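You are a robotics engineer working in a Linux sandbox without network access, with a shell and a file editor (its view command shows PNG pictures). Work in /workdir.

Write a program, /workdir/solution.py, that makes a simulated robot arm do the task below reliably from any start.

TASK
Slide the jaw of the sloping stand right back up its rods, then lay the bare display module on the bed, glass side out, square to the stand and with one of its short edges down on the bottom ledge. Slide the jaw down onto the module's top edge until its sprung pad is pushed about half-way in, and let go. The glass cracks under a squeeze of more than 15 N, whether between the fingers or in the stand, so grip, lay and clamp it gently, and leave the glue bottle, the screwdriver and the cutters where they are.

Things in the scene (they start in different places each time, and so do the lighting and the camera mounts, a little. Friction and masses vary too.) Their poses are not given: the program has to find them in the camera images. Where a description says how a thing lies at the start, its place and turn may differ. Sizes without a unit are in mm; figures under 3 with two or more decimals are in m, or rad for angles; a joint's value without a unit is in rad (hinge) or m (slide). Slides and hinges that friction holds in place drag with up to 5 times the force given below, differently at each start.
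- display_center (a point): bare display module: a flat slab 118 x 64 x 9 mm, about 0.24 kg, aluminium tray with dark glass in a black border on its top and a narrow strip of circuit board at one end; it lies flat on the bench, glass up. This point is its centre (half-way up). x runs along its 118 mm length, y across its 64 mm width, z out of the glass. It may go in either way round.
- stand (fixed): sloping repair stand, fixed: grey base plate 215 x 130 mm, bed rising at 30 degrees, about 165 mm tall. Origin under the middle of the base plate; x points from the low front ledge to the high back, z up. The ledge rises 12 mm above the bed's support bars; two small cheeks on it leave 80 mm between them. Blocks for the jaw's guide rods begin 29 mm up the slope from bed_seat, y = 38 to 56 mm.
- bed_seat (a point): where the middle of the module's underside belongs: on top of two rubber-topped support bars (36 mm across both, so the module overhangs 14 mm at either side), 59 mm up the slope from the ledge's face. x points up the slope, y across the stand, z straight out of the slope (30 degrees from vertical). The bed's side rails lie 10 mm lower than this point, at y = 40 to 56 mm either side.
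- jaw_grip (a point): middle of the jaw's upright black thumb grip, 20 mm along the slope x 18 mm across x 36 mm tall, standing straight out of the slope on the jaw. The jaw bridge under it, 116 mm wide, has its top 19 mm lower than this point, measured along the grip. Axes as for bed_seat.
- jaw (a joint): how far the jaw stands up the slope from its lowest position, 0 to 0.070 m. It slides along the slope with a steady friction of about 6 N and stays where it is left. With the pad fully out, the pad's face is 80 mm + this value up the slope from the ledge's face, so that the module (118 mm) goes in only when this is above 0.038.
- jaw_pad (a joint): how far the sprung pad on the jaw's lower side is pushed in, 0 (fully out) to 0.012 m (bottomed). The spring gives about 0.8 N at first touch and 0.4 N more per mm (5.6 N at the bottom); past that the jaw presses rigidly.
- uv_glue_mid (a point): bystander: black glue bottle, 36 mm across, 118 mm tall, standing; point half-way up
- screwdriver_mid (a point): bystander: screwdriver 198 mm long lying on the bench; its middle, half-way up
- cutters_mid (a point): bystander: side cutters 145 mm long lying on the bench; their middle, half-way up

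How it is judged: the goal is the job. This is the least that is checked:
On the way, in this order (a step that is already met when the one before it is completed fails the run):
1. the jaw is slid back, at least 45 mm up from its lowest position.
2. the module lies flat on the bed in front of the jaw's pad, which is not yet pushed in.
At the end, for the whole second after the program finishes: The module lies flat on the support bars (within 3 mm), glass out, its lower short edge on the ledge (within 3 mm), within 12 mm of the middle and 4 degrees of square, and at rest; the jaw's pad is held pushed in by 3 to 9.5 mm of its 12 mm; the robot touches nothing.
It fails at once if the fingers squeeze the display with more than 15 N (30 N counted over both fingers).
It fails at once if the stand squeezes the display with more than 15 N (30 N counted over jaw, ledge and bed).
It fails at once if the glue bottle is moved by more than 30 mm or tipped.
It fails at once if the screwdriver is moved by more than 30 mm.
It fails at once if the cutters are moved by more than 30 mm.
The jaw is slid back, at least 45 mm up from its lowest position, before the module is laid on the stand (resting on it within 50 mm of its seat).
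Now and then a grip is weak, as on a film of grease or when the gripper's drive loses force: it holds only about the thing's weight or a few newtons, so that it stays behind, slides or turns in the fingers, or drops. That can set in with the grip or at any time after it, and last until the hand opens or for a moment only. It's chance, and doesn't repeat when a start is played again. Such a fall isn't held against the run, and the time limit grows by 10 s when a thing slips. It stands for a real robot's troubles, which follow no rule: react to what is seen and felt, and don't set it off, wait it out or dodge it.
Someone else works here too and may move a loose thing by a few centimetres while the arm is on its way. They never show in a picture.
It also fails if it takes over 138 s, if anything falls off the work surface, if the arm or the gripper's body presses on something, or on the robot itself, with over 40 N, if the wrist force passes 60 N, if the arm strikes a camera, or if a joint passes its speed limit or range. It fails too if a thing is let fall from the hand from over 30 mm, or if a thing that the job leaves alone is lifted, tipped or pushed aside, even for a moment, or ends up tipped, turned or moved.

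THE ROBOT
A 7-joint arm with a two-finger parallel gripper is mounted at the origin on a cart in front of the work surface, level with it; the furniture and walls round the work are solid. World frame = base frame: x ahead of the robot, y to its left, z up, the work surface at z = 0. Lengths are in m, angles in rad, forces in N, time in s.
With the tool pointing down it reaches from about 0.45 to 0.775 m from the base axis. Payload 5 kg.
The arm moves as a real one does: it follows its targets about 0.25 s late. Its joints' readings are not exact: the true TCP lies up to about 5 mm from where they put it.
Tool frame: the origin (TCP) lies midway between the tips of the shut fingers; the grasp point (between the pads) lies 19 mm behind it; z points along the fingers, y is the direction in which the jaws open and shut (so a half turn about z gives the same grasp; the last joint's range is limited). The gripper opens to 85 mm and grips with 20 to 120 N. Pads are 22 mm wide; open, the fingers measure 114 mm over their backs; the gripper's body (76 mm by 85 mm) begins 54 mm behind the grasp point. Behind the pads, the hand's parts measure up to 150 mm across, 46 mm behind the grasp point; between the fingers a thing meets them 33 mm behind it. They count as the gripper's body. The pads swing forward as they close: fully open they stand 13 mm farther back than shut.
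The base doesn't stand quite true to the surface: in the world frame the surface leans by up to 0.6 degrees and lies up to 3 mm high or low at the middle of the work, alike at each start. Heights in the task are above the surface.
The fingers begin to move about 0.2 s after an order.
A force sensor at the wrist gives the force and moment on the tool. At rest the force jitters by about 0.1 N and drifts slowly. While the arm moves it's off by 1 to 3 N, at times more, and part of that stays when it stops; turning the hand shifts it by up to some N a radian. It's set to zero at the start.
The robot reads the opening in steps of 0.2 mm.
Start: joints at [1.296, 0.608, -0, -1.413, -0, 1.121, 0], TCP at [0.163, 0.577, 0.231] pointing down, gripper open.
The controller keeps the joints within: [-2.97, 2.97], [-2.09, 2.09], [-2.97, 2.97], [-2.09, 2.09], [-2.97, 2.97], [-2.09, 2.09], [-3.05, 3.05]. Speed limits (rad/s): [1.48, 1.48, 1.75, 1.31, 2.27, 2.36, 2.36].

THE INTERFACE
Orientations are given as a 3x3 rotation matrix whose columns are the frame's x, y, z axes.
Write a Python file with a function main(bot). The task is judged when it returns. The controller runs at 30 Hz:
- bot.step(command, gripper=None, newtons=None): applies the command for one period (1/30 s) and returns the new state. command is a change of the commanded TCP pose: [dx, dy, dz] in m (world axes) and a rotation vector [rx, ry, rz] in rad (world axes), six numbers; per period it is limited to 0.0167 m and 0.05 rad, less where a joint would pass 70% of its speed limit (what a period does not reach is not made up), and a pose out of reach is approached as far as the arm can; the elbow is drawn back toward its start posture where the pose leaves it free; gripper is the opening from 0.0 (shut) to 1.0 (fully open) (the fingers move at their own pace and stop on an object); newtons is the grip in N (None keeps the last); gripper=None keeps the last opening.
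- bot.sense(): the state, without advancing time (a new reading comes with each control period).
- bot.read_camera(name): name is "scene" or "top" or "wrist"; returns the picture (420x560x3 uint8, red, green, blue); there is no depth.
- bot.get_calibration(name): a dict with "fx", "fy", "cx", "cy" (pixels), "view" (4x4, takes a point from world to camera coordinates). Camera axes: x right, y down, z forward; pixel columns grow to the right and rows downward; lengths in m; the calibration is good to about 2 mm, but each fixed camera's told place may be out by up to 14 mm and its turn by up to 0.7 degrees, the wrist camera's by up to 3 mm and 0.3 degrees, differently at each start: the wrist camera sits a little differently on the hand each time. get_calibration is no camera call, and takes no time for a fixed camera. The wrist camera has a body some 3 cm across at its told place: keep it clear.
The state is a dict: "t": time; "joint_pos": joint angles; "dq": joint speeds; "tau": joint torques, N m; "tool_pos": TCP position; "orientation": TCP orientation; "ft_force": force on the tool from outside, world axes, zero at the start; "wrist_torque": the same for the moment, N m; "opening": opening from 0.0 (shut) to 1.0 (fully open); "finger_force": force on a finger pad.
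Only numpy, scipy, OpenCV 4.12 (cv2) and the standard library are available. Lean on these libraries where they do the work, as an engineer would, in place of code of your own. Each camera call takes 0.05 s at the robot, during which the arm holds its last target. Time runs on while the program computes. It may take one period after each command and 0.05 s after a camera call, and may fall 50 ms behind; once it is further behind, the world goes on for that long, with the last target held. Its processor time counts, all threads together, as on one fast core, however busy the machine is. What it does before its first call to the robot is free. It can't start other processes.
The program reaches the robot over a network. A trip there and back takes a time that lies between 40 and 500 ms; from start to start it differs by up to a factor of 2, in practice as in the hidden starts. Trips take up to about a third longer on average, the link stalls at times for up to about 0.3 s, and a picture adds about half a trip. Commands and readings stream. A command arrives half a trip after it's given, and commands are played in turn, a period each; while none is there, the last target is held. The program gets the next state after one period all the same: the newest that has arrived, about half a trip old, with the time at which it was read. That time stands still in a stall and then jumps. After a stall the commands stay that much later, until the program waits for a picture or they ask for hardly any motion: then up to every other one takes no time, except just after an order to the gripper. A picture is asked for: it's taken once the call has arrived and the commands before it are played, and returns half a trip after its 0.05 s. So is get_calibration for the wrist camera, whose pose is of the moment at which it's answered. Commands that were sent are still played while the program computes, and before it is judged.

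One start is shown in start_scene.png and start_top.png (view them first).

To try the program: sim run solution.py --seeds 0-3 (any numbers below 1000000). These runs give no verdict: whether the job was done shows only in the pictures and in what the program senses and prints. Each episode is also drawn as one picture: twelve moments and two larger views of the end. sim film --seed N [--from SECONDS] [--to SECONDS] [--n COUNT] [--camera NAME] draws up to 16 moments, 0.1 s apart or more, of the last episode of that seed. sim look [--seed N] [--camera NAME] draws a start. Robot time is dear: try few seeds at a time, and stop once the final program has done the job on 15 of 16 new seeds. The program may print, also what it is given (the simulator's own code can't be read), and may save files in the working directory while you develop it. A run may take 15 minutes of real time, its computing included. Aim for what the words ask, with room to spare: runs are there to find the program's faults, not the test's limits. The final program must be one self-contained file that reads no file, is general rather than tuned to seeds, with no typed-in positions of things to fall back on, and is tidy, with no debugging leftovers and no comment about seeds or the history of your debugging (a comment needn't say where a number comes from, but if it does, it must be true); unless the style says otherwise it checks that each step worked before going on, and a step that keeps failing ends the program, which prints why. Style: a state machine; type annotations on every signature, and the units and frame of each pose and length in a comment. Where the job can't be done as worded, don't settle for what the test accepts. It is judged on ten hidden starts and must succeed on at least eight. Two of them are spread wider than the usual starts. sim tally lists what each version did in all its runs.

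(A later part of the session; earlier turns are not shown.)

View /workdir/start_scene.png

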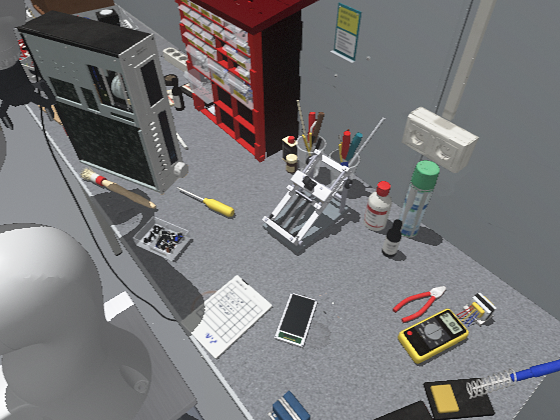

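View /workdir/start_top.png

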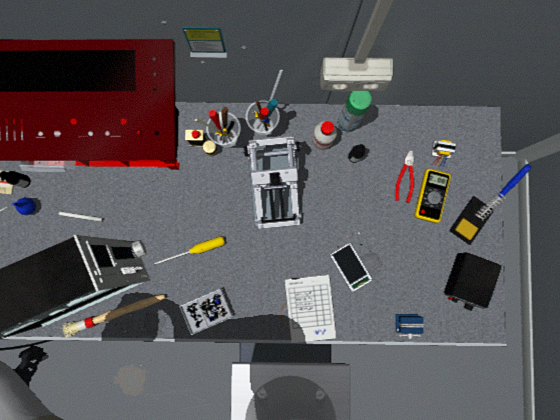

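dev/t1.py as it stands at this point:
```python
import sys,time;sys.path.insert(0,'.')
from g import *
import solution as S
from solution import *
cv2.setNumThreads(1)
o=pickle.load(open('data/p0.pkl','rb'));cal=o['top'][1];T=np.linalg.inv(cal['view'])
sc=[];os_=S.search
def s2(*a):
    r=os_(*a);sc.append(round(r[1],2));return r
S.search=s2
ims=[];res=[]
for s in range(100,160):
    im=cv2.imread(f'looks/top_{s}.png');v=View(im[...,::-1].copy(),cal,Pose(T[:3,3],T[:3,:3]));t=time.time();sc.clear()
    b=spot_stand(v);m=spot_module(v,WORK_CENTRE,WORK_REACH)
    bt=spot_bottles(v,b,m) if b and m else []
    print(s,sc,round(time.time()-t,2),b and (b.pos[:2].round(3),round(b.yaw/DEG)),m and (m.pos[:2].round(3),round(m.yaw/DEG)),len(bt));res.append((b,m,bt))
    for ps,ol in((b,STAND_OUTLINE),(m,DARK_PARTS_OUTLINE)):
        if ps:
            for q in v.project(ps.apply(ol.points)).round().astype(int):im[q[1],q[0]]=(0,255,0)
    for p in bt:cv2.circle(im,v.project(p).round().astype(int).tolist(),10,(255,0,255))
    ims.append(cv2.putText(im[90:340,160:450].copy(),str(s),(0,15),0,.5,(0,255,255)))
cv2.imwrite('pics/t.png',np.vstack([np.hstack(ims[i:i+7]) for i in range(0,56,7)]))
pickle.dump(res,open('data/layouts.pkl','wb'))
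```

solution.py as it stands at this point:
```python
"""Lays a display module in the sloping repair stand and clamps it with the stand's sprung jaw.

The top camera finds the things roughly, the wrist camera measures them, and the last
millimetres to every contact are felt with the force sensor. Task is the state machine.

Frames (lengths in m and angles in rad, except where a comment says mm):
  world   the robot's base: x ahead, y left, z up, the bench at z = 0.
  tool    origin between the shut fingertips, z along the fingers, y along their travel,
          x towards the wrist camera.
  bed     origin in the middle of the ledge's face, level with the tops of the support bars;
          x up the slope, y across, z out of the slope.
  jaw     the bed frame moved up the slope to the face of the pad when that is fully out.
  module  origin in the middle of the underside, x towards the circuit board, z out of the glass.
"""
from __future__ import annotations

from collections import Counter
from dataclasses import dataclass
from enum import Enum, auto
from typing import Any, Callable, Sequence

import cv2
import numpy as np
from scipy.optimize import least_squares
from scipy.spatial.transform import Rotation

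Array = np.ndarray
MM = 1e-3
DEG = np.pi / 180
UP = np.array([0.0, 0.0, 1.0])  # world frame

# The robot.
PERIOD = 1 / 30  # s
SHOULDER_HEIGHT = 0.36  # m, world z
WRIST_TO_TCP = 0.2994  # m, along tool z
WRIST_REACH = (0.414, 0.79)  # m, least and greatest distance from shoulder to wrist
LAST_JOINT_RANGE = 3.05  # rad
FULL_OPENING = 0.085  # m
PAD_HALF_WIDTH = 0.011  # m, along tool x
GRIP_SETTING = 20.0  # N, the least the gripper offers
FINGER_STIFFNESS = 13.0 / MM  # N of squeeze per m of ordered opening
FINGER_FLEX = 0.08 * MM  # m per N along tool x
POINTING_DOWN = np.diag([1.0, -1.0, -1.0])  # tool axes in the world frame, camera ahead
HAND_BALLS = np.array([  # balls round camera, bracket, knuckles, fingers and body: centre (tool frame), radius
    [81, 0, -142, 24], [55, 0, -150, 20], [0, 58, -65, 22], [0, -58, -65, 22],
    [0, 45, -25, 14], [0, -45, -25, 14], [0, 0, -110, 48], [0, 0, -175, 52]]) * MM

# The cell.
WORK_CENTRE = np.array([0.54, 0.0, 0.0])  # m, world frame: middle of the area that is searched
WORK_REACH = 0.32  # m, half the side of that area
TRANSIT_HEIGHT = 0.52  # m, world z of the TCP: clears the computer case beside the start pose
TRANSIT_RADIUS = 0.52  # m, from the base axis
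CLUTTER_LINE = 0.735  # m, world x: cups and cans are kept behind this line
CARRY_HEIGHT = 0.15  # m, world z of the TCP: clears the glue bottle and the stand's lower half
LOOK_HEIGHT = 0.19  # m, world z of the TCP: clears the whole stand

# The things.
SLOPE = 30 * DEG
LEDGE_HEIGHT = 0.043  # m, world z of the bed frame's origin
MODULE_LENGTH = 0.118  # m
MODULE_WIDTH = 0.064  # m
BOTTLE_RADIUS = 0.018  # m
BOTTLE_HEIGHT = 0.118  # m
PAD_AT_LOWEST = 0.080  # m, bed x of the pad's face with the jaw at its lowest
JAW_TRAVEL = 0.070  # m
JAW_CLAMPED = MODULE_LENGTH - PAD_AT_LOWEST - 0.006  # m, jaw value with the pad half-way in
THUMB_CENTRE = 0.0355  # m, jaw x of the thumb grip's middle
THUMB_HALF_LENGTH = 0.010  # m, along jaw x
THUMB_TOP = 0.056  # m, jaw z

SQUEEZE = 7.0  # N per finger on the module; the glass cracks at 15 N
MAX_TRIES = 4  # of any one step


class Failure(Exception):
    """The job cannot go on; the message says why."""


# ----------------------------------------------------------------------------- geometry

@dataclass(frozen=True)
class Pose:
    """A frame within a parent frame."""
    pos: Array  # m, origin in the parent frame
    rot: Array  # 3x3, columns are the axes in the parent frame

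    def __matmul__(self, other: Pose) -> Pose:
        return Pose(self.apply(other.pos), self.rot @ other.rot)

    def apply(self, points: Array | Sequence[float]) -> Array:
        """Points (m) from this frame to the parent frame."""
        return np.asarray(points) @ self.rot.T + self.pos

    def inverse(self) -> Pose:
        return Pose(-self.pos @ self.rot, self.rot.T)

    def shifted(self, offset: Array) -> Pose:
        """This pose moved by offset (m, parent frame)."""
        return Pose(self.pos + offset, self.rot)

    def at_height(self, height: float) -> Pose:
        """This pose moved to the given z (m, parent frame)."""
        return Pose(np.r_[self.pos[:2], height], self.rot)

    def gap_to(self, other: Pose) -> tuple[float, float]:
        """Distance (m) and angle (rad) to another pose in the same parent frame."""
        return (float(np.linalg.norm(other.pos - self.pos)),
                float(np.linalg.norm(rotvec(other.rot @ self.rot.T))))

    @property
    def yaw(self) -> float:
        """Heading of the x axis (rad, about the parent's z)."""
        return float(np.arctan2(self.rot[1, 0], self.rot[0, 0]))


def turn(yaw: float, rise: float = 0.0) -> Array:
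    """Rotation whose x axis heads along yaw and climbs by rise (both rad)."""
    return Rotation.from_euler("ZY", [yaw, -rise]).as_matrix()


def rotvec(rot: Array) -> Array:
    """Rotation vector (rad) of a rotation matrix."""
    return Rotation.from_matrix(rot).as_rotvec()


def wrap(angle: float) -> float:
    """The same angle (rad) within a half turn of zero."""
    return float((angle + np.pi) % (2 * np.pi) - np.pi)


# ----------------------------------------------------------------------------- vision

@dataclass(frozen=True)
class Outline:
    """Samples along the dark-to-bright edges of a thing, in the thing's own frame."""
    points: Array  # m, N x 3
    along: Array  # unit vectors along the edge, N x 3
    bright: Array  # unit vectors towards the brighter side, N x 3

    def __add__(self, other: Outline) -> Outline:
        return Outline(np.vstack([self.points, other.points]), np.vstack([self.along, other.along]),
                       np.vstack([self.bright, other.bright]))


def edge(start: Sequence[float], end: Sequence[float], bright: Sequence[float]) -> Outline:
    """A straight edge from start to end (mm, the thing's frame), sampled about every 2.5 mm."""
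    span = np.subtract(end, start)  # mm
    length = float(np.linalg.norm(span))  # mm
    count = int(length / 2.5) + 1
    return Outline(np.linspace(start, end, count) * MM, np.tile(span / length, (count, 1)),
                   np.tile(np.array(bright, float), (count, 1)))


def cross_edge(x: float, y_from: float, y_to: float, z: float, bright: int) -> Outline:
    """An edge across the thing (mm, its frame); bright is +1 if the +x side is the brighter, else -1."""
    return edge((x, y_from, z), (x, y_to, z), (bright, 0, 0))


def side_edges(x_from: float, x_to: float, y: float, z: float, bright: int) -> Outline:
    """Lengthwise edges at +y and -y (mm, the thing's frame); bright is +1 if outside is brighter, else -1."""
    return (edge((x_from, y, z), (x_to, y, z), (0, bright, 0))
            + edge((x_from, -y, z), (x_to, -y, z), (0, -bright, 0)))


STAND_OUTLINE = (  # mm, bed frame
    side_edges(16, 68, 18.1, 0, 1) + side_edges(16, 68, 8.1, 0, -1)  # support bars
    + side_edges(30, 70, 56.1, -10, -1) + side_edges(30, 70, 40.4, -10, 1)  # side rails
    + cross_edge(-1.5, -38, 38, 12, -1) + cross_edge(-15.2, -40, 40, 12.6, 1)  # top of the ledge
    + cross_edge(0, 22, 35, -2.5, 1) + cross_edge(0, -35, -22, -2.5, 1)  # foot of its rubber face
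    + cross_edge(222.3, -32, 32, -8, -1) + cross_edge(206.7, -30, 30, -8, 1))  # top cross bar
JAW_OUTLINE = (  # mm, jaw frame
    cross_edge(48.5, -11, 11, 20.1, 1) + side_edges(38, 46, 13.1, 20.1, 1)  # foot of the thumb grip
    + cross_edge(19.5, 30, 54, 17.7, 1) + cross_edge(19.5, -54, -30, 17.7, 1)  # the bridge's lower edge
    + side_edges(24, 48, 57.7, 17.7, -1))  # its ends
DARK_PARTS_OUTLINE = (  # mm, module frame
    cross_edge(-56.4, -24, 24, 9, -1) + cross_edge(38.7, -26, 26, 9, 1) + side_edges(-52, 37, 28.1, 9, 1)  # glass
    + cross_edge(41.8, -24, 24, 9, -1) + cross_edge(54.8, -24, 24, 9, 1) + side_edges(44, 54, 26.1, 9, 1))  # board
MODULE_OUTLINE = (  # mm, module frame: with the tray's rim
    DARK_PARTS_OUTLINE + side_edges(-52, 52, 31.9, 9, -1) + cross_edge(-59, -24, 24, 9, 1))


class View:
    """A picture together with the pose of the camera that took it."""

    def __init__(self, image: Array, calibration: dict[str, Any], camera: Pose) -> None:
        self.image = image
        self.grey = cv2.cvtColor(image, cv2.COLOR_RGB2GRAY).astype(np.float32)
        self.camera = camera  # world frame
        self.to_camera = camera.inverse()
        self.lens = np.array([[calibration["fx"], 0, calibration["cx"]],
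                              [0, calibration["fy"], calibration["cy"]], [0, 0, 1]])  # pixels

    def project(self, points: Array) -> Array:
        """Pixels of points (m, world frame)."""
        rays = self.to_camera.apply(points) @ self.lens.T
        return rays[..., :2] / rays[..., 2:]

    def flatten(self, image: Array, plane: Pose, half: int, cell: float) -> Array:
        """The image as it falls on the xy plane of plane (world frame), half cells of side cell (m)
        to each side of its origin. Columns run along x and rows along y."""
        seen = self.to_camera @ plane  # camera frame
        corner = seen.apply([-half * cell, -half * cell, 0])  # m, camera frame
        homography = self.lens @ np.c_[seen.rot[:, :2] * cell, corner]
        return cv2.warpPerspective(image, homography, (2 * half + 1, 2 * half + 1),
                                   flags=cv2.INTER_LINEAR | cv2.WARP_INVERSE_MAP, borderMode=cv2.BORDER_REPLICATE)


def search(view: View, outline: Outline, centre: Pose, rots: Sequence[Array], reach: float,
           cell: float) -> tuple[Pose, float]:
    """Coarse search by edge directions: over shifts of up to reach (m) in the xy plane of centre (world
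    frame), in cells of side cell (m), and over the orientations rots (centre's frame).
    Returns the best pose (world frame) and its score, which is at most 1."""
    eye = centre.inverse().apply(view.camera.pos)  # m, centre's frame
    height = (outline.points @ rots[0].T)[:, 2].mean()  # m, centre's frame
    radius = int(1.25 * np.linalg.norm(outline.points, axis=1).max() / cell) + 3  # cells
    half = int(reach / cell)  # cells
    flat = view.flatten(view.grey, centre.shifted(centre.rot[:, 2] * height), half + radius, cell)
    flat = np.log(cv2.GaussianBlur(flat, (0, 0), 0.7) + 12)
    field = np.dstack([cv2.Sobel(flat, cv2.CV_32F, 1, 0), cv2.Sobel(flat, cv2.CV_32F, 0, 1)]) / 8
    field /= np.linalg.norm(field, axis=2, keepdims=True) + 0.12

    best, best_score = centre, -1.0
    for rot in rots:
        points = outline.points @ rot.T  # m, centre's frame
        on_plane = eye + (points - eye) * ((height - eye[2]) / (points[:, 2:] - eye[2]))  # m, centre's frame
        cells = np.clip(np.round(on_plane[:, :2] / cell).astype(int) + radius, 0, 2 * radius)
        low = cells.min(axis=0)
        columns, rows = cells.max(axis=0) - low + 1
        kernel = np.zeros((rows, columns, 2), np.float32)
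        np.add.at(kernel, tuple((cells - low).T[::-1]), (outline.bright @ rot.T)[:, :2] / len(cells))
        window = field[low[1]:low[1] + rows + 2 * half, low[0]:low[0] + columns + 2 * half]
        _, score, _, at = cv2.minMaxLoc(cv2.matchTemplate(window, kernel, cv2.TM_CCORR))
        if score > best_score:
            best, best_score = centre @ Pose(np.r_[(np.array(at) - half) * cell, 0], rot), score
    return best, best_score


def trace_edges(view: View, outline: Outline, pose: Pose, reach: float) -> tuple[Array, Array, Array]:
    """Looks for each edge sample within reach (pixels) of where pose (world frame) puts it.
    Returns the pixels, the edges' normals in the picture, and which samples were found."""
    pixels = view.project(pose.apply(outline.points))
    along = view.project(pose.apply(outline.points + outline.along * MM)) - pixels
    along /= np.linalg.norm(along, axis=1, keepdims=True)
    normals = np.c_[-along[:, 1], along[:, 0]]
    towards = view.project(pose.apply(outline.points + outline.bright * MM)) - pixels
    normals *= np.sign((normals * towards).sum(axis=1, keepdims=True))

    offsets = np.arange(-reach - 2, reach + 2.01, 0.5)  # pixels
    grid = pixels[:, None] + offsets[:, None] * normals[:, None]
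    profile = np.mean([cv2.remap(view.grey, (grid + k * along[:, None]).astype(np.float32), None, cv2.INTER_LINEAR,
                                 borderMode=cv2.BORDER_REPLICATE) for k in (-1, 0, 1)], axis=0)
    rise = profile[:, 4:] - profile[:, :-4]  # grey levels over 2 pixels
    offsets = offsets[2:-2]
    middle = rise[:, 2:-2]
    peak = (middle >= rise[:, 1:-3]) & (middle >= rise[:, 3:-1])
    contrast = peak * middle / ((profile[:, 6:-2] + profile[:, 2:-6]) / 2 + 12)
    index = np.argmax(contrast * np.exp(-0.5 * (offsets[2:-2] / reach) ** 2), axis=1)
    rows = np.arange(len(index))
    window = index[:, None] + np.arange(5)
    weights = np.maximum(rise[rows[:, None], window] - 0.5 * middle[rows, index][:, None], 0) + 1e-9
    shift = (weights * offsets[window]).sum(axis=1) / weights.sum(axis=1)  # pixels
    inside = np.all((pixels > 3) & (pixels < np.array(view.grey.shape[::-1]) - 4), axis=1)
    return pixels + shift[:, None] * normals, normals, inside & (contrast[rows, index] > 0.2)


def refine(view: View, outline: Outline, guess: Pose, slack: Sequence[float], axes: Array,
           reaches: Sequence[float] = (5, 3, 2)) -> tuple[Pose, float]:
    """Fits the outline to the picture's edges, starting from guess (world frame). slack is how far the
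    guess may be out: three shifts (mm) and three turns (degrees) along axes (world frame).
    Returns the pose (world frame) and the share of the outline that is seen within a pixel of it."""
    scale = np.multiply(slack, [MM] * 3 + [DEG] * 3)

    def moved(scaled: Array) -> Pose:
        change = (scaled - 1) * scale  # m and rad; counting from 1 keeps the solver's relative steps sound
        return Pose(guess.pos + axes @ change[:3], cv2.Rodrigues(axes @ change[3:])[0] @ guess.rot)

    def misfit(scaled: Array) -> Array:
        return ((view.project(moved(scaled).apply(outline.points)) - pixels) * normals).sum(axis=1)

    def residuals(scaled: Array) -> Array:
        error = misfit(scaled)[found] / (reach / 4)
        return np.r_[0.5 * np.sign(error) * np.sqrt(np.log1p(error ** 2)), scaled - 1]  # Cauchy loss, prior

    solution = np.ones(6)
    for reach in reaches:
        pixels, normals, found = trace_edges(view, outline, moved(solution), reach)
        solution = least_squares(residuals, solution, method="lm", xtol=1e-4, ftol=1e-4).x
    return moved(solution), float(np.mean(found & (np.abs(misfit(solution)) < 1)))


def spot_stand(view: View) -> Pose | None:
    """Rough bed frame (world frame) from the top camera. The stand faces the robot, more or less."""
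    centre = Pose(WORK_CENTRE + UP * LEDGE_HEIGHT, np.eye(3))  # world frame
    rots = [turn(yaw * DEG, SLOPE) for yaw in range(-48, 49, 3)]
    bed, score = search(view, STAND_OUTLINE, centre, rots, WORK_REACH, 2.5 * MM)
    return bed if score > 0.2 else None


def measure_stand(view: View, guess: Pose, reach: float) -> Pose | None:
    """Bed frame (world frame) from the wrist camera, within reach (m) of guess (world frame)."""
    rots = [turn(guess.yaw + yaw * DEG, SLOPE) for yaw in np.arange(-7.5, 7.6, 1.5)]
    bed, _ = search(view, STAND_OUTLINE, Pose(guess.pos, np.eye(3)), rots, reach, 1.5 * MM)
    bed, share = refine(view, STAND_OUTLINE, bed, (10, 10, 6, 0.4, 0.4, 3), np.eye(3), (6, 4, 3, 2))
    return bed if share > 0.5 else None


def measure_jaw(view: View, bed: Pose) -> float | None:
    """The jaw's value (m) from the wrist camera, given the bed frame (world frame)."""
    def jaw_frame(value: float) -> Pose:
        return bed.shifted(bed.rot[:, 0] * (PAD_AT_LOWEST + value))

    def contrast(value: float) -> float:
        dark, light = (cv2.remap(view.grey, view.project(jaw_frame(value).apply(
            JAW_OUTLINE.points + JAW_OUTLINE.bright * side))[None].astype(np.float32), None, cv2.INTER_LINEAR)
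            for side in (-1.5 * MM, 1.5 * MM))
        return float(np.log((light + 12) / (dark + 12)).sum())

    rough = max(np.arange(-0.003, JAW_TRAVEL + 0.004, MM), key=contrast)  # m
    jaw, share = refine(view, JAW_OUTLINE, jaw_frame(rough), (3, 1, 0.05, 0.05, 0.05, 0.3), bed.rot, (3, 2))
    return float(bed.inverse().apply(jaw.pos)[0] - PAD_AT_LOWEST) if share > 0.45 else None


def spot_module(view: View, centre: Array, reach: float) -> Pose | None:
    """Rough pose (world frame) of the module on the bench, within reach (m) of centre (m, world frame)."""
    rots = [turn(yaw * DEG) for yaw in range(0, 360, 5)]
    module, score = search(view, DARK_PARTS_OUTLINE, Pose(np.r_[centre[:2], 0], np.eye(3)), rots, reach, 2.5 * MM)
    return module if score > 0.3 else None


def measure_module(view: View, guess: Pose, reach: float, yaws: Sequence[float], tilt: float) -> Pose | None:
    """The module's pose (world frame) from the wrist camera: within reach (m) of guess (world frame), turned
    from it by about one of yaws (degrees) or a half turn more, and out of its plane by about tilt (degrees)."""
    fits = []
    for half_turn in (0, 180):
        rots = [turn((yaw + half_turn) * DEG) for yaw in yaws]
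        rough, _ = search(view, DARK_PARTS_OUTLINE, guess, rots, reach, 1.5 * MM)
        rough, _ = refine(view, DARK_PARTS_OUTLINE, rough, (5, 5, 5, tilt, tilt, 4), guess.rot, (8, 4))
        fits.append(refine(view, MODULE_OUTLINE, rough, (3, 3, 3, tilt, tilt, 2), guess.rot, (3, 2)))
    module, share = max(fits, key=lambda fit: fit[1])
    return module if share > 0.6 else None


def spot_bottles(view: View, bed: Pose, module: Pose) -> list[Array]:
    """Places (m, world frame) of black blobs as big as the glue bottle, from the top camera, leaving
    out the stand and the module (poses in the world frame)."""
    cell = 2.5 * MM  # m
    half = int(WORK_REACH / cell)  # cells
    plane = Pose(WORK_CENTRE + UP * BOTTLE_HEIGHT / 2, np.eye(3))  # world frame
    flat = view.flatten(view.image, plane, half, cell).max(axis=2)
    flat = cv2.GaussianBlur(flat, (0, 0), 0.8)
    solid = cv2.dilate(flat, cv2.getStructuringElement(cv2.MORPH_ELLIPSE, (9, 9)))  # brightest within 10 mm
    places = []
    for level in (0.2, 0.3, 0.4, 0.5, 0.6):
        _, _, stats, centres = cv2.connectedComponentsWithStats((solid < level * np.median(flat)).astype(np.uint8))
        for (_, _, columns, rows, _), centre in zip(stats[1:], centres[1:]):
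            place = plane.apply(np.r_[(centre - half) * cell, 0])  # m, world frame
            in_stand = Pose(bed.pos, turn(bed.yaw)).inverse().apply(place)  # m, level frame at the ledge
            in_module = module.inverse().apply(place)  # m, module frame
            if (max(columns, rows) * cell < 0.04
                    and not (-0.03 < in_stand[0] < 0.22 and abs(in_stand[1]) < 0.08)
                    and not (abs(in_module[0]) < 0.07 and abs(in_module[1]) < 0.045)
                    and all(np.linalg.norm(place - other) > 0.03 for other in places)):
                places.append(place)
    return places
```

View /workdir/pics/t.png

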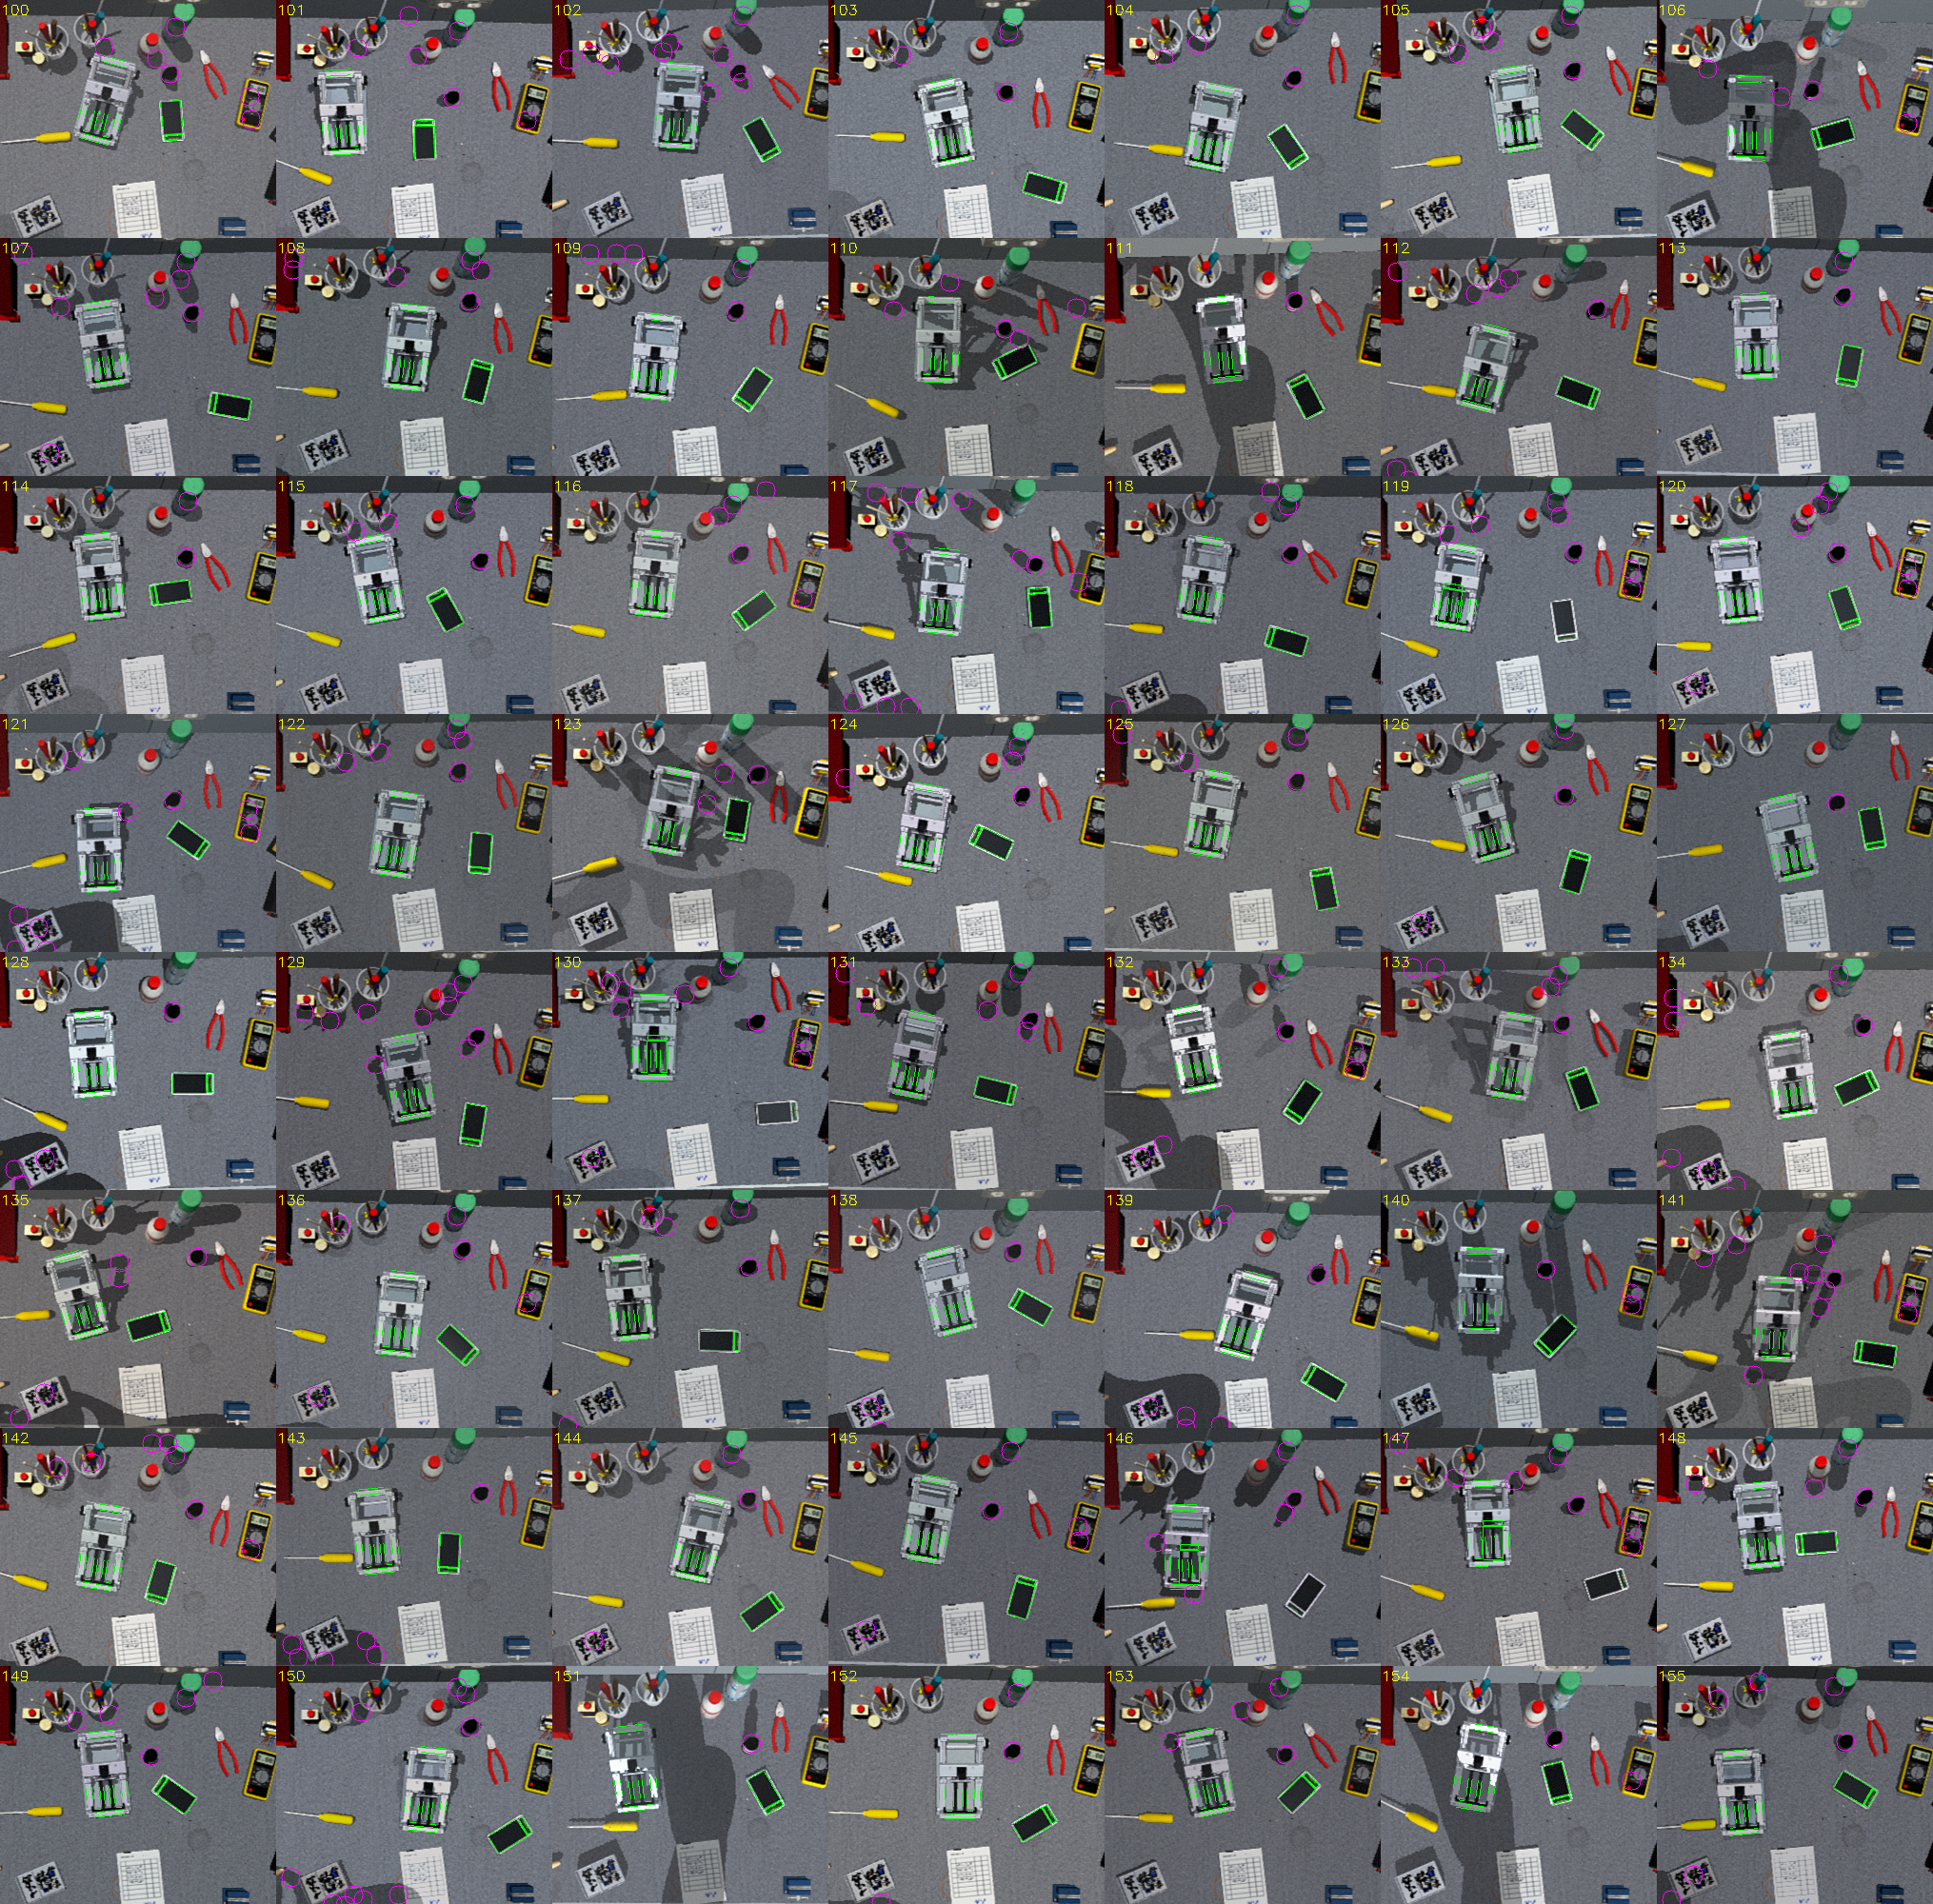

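```bash
cd /workdir; python3 - <<'E'
s=open('solution.py').read()
s=s.replace('''def search(view: View, outline: Outline, centre: Pose, rots: Sequence[Array], reach: float,
           cell: float) -> tuple[Pose, float]:
    """Coarse search by edge directions: over shifts of up to reach (m) in the xy plane of centre (world
    frame), in cells of side cell (m), and over the orientations rots (centre's frame).
    Returns''','''def grid_points(plane: Pose, half: int, cell: float) -> Array:
    """Points (m, world frame) of the cells that View.flatten gives for the same arguments."""
    x, y = np.meshgrid(*[np.arange(-half, half + 1) * cell] * 2)  # m, plane's frame
    return plane.apply(np.dstack([x, y, np.zeros_like(x)]))


def over_stand(points: Array, bed: Pose) -> Array:
    """Which points (m, world frame) lie within the stand's footprint, given the bed frame (world frame)."""
    local = Pose(bed.pos, turn(bed.yaw)).inverse().apply(points)  # m, level frame at the ledge
    return (np.abs(local[..., 0] - 0.095) < 0.125) & (np.abs(local[..., 1]) < 0.08)


def search(view: View, outline: Outline, centre: Pose, rots: Sequence[Array], reach: float,
           cell: float, avoid: Pose | None = None) -> tuple[Pose, float]:
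    """Coarse search by edge directions: over shifts of up to reach (m) in the xy plane of centre (world
    frame), in cells of side cell (m), and over the orientations rots (centre's frame). If avoid is
    a bed frame (world frame), that stand's footprint is left out.
    Returns''')
s=s.replace('''    best, best_score = centre, -1.0
''','''    allowed = None if avoid is None else (~over_stand(grid_points(centre, half, cell), avoid)).astype(np.uint8)
    best, best_score = centre, -1.0
''').replace("cv2.TM_CCORR))","cv2.TM_CCORR), allowed)")
a=s.index('def spot_module');b=s.index('def measure_module')
s=s[:a]+'''def spot_module(view: View, centre: Array, reach: float, bed: Pose) -> Pose | None:
    """Rough pose (world frame) of the module on the bench, within reach (m) of centre (m, world frame)
    and beside the stand, whose bed frame (world frame) is given."""
    bench = Pose(np.r_[centre[:2], 0], np.eye(3))  # world frame
    rots = [turn(yaw * DEG) for yaw in range(0, 360, 5)]
    module, score = search(view, DARK_PARTS_OUTLINE, bench, rots, reach, 2.5 * MM, bed)
    return module if score > 0.3 else None


'''+s[b:]
a=s.index('def spot_bottles')
s=s[:a]+'''def spot_bottle(view: View, bed: Pose, module: Pose) -> Array:
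    """Place (m, world frame) of the glue bottle from the top camera: the blackest lone spot of its size
    beside the stand and the module, whose poses (world frame) are given."""
    cell = 2.5 * MM  # m
    half = int(WORK_REACH / cell)  # cells
    plane = Pose(WORK_CENTRE + UP * BOTTLE_HEIGHT / 2, np.eye(3))  # world frame
    flat = cv2.GaussianBlur(view.flatten(view.image, plane, half, cell).max(axis=2), (0, 0), 0.8)
    core = cv2.dilate(flat, cv2.getStructuringElement(cv2.MORPH_ELLIPSE, (9, 9)))  # brightest within 10 mm
    ring = np.sort([np.roll(flat, (round(14 * np.sin(a)), round(14 * np.cos(a))), axis=(0, 1))
                    for a in np.arange(0, 360, 22.5) * DEG], axis=0)[2]  # third darkest 35 mm away
    points = grid_points(plane, half, cell)  # m, world frame
    in_module = np.abs(module.inverse().apply(points))  # m, module frame
    taken = over_stand(points, bed) | ((in_module[..., 0] < 0.07) & (in_module[..., 1] < 0.045))
    score = np.where(taken, 0, (ring + 10.0) / (core + 10.0))
    return points[score > 0.97 * score.max()][0]
'''
s=s.replace("points[score > 0.97 * score.max()][0]","points[np.unravel_index(np.argmax(cv2.GaussianBlur(score, (0, 0), 1.5)), score.shape)]")
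open('solution.py','w').write(s)
E
sed -i 's/WORK_REACH)$/WORK_REACH,b)/; s/bt=spot_bottles(v,b,m)/bt=[spot_bottle(v,b,m)]/; s/,len(bt))/,bt)/' dev/t1.py
cat >> dev/t1.py <<'E'
# best false score with the module painted out
for s,(b,m,bt) in zip(range(100,160,4),res[::4]):
    im=cv2.imread(f'looks/top_{s}.png');v=View(im[...,::-1].copy(),cal,Pose(T[:3,3],T[:3,:3]));c=v.project(m.pos).astype(int)
    cv2.circle(v.grey,c.tolist(),30,float(np.median(v.grey[150:300,200:400])),-1);sc.clear();r=spot_module(v,WORK_CENTRE,WORK_REACH,b);print(sc,r and r.pos)
E
python3 dev/t1.py | awk 'NR>60||/None/{print} NR<=60{print $1,$2,$3,$NF,$(NF-1),$(NF-2),$(NF-3)}' | column -c 200
```

View /workdir/pics/t.png

```text
bash: column: command not found
```

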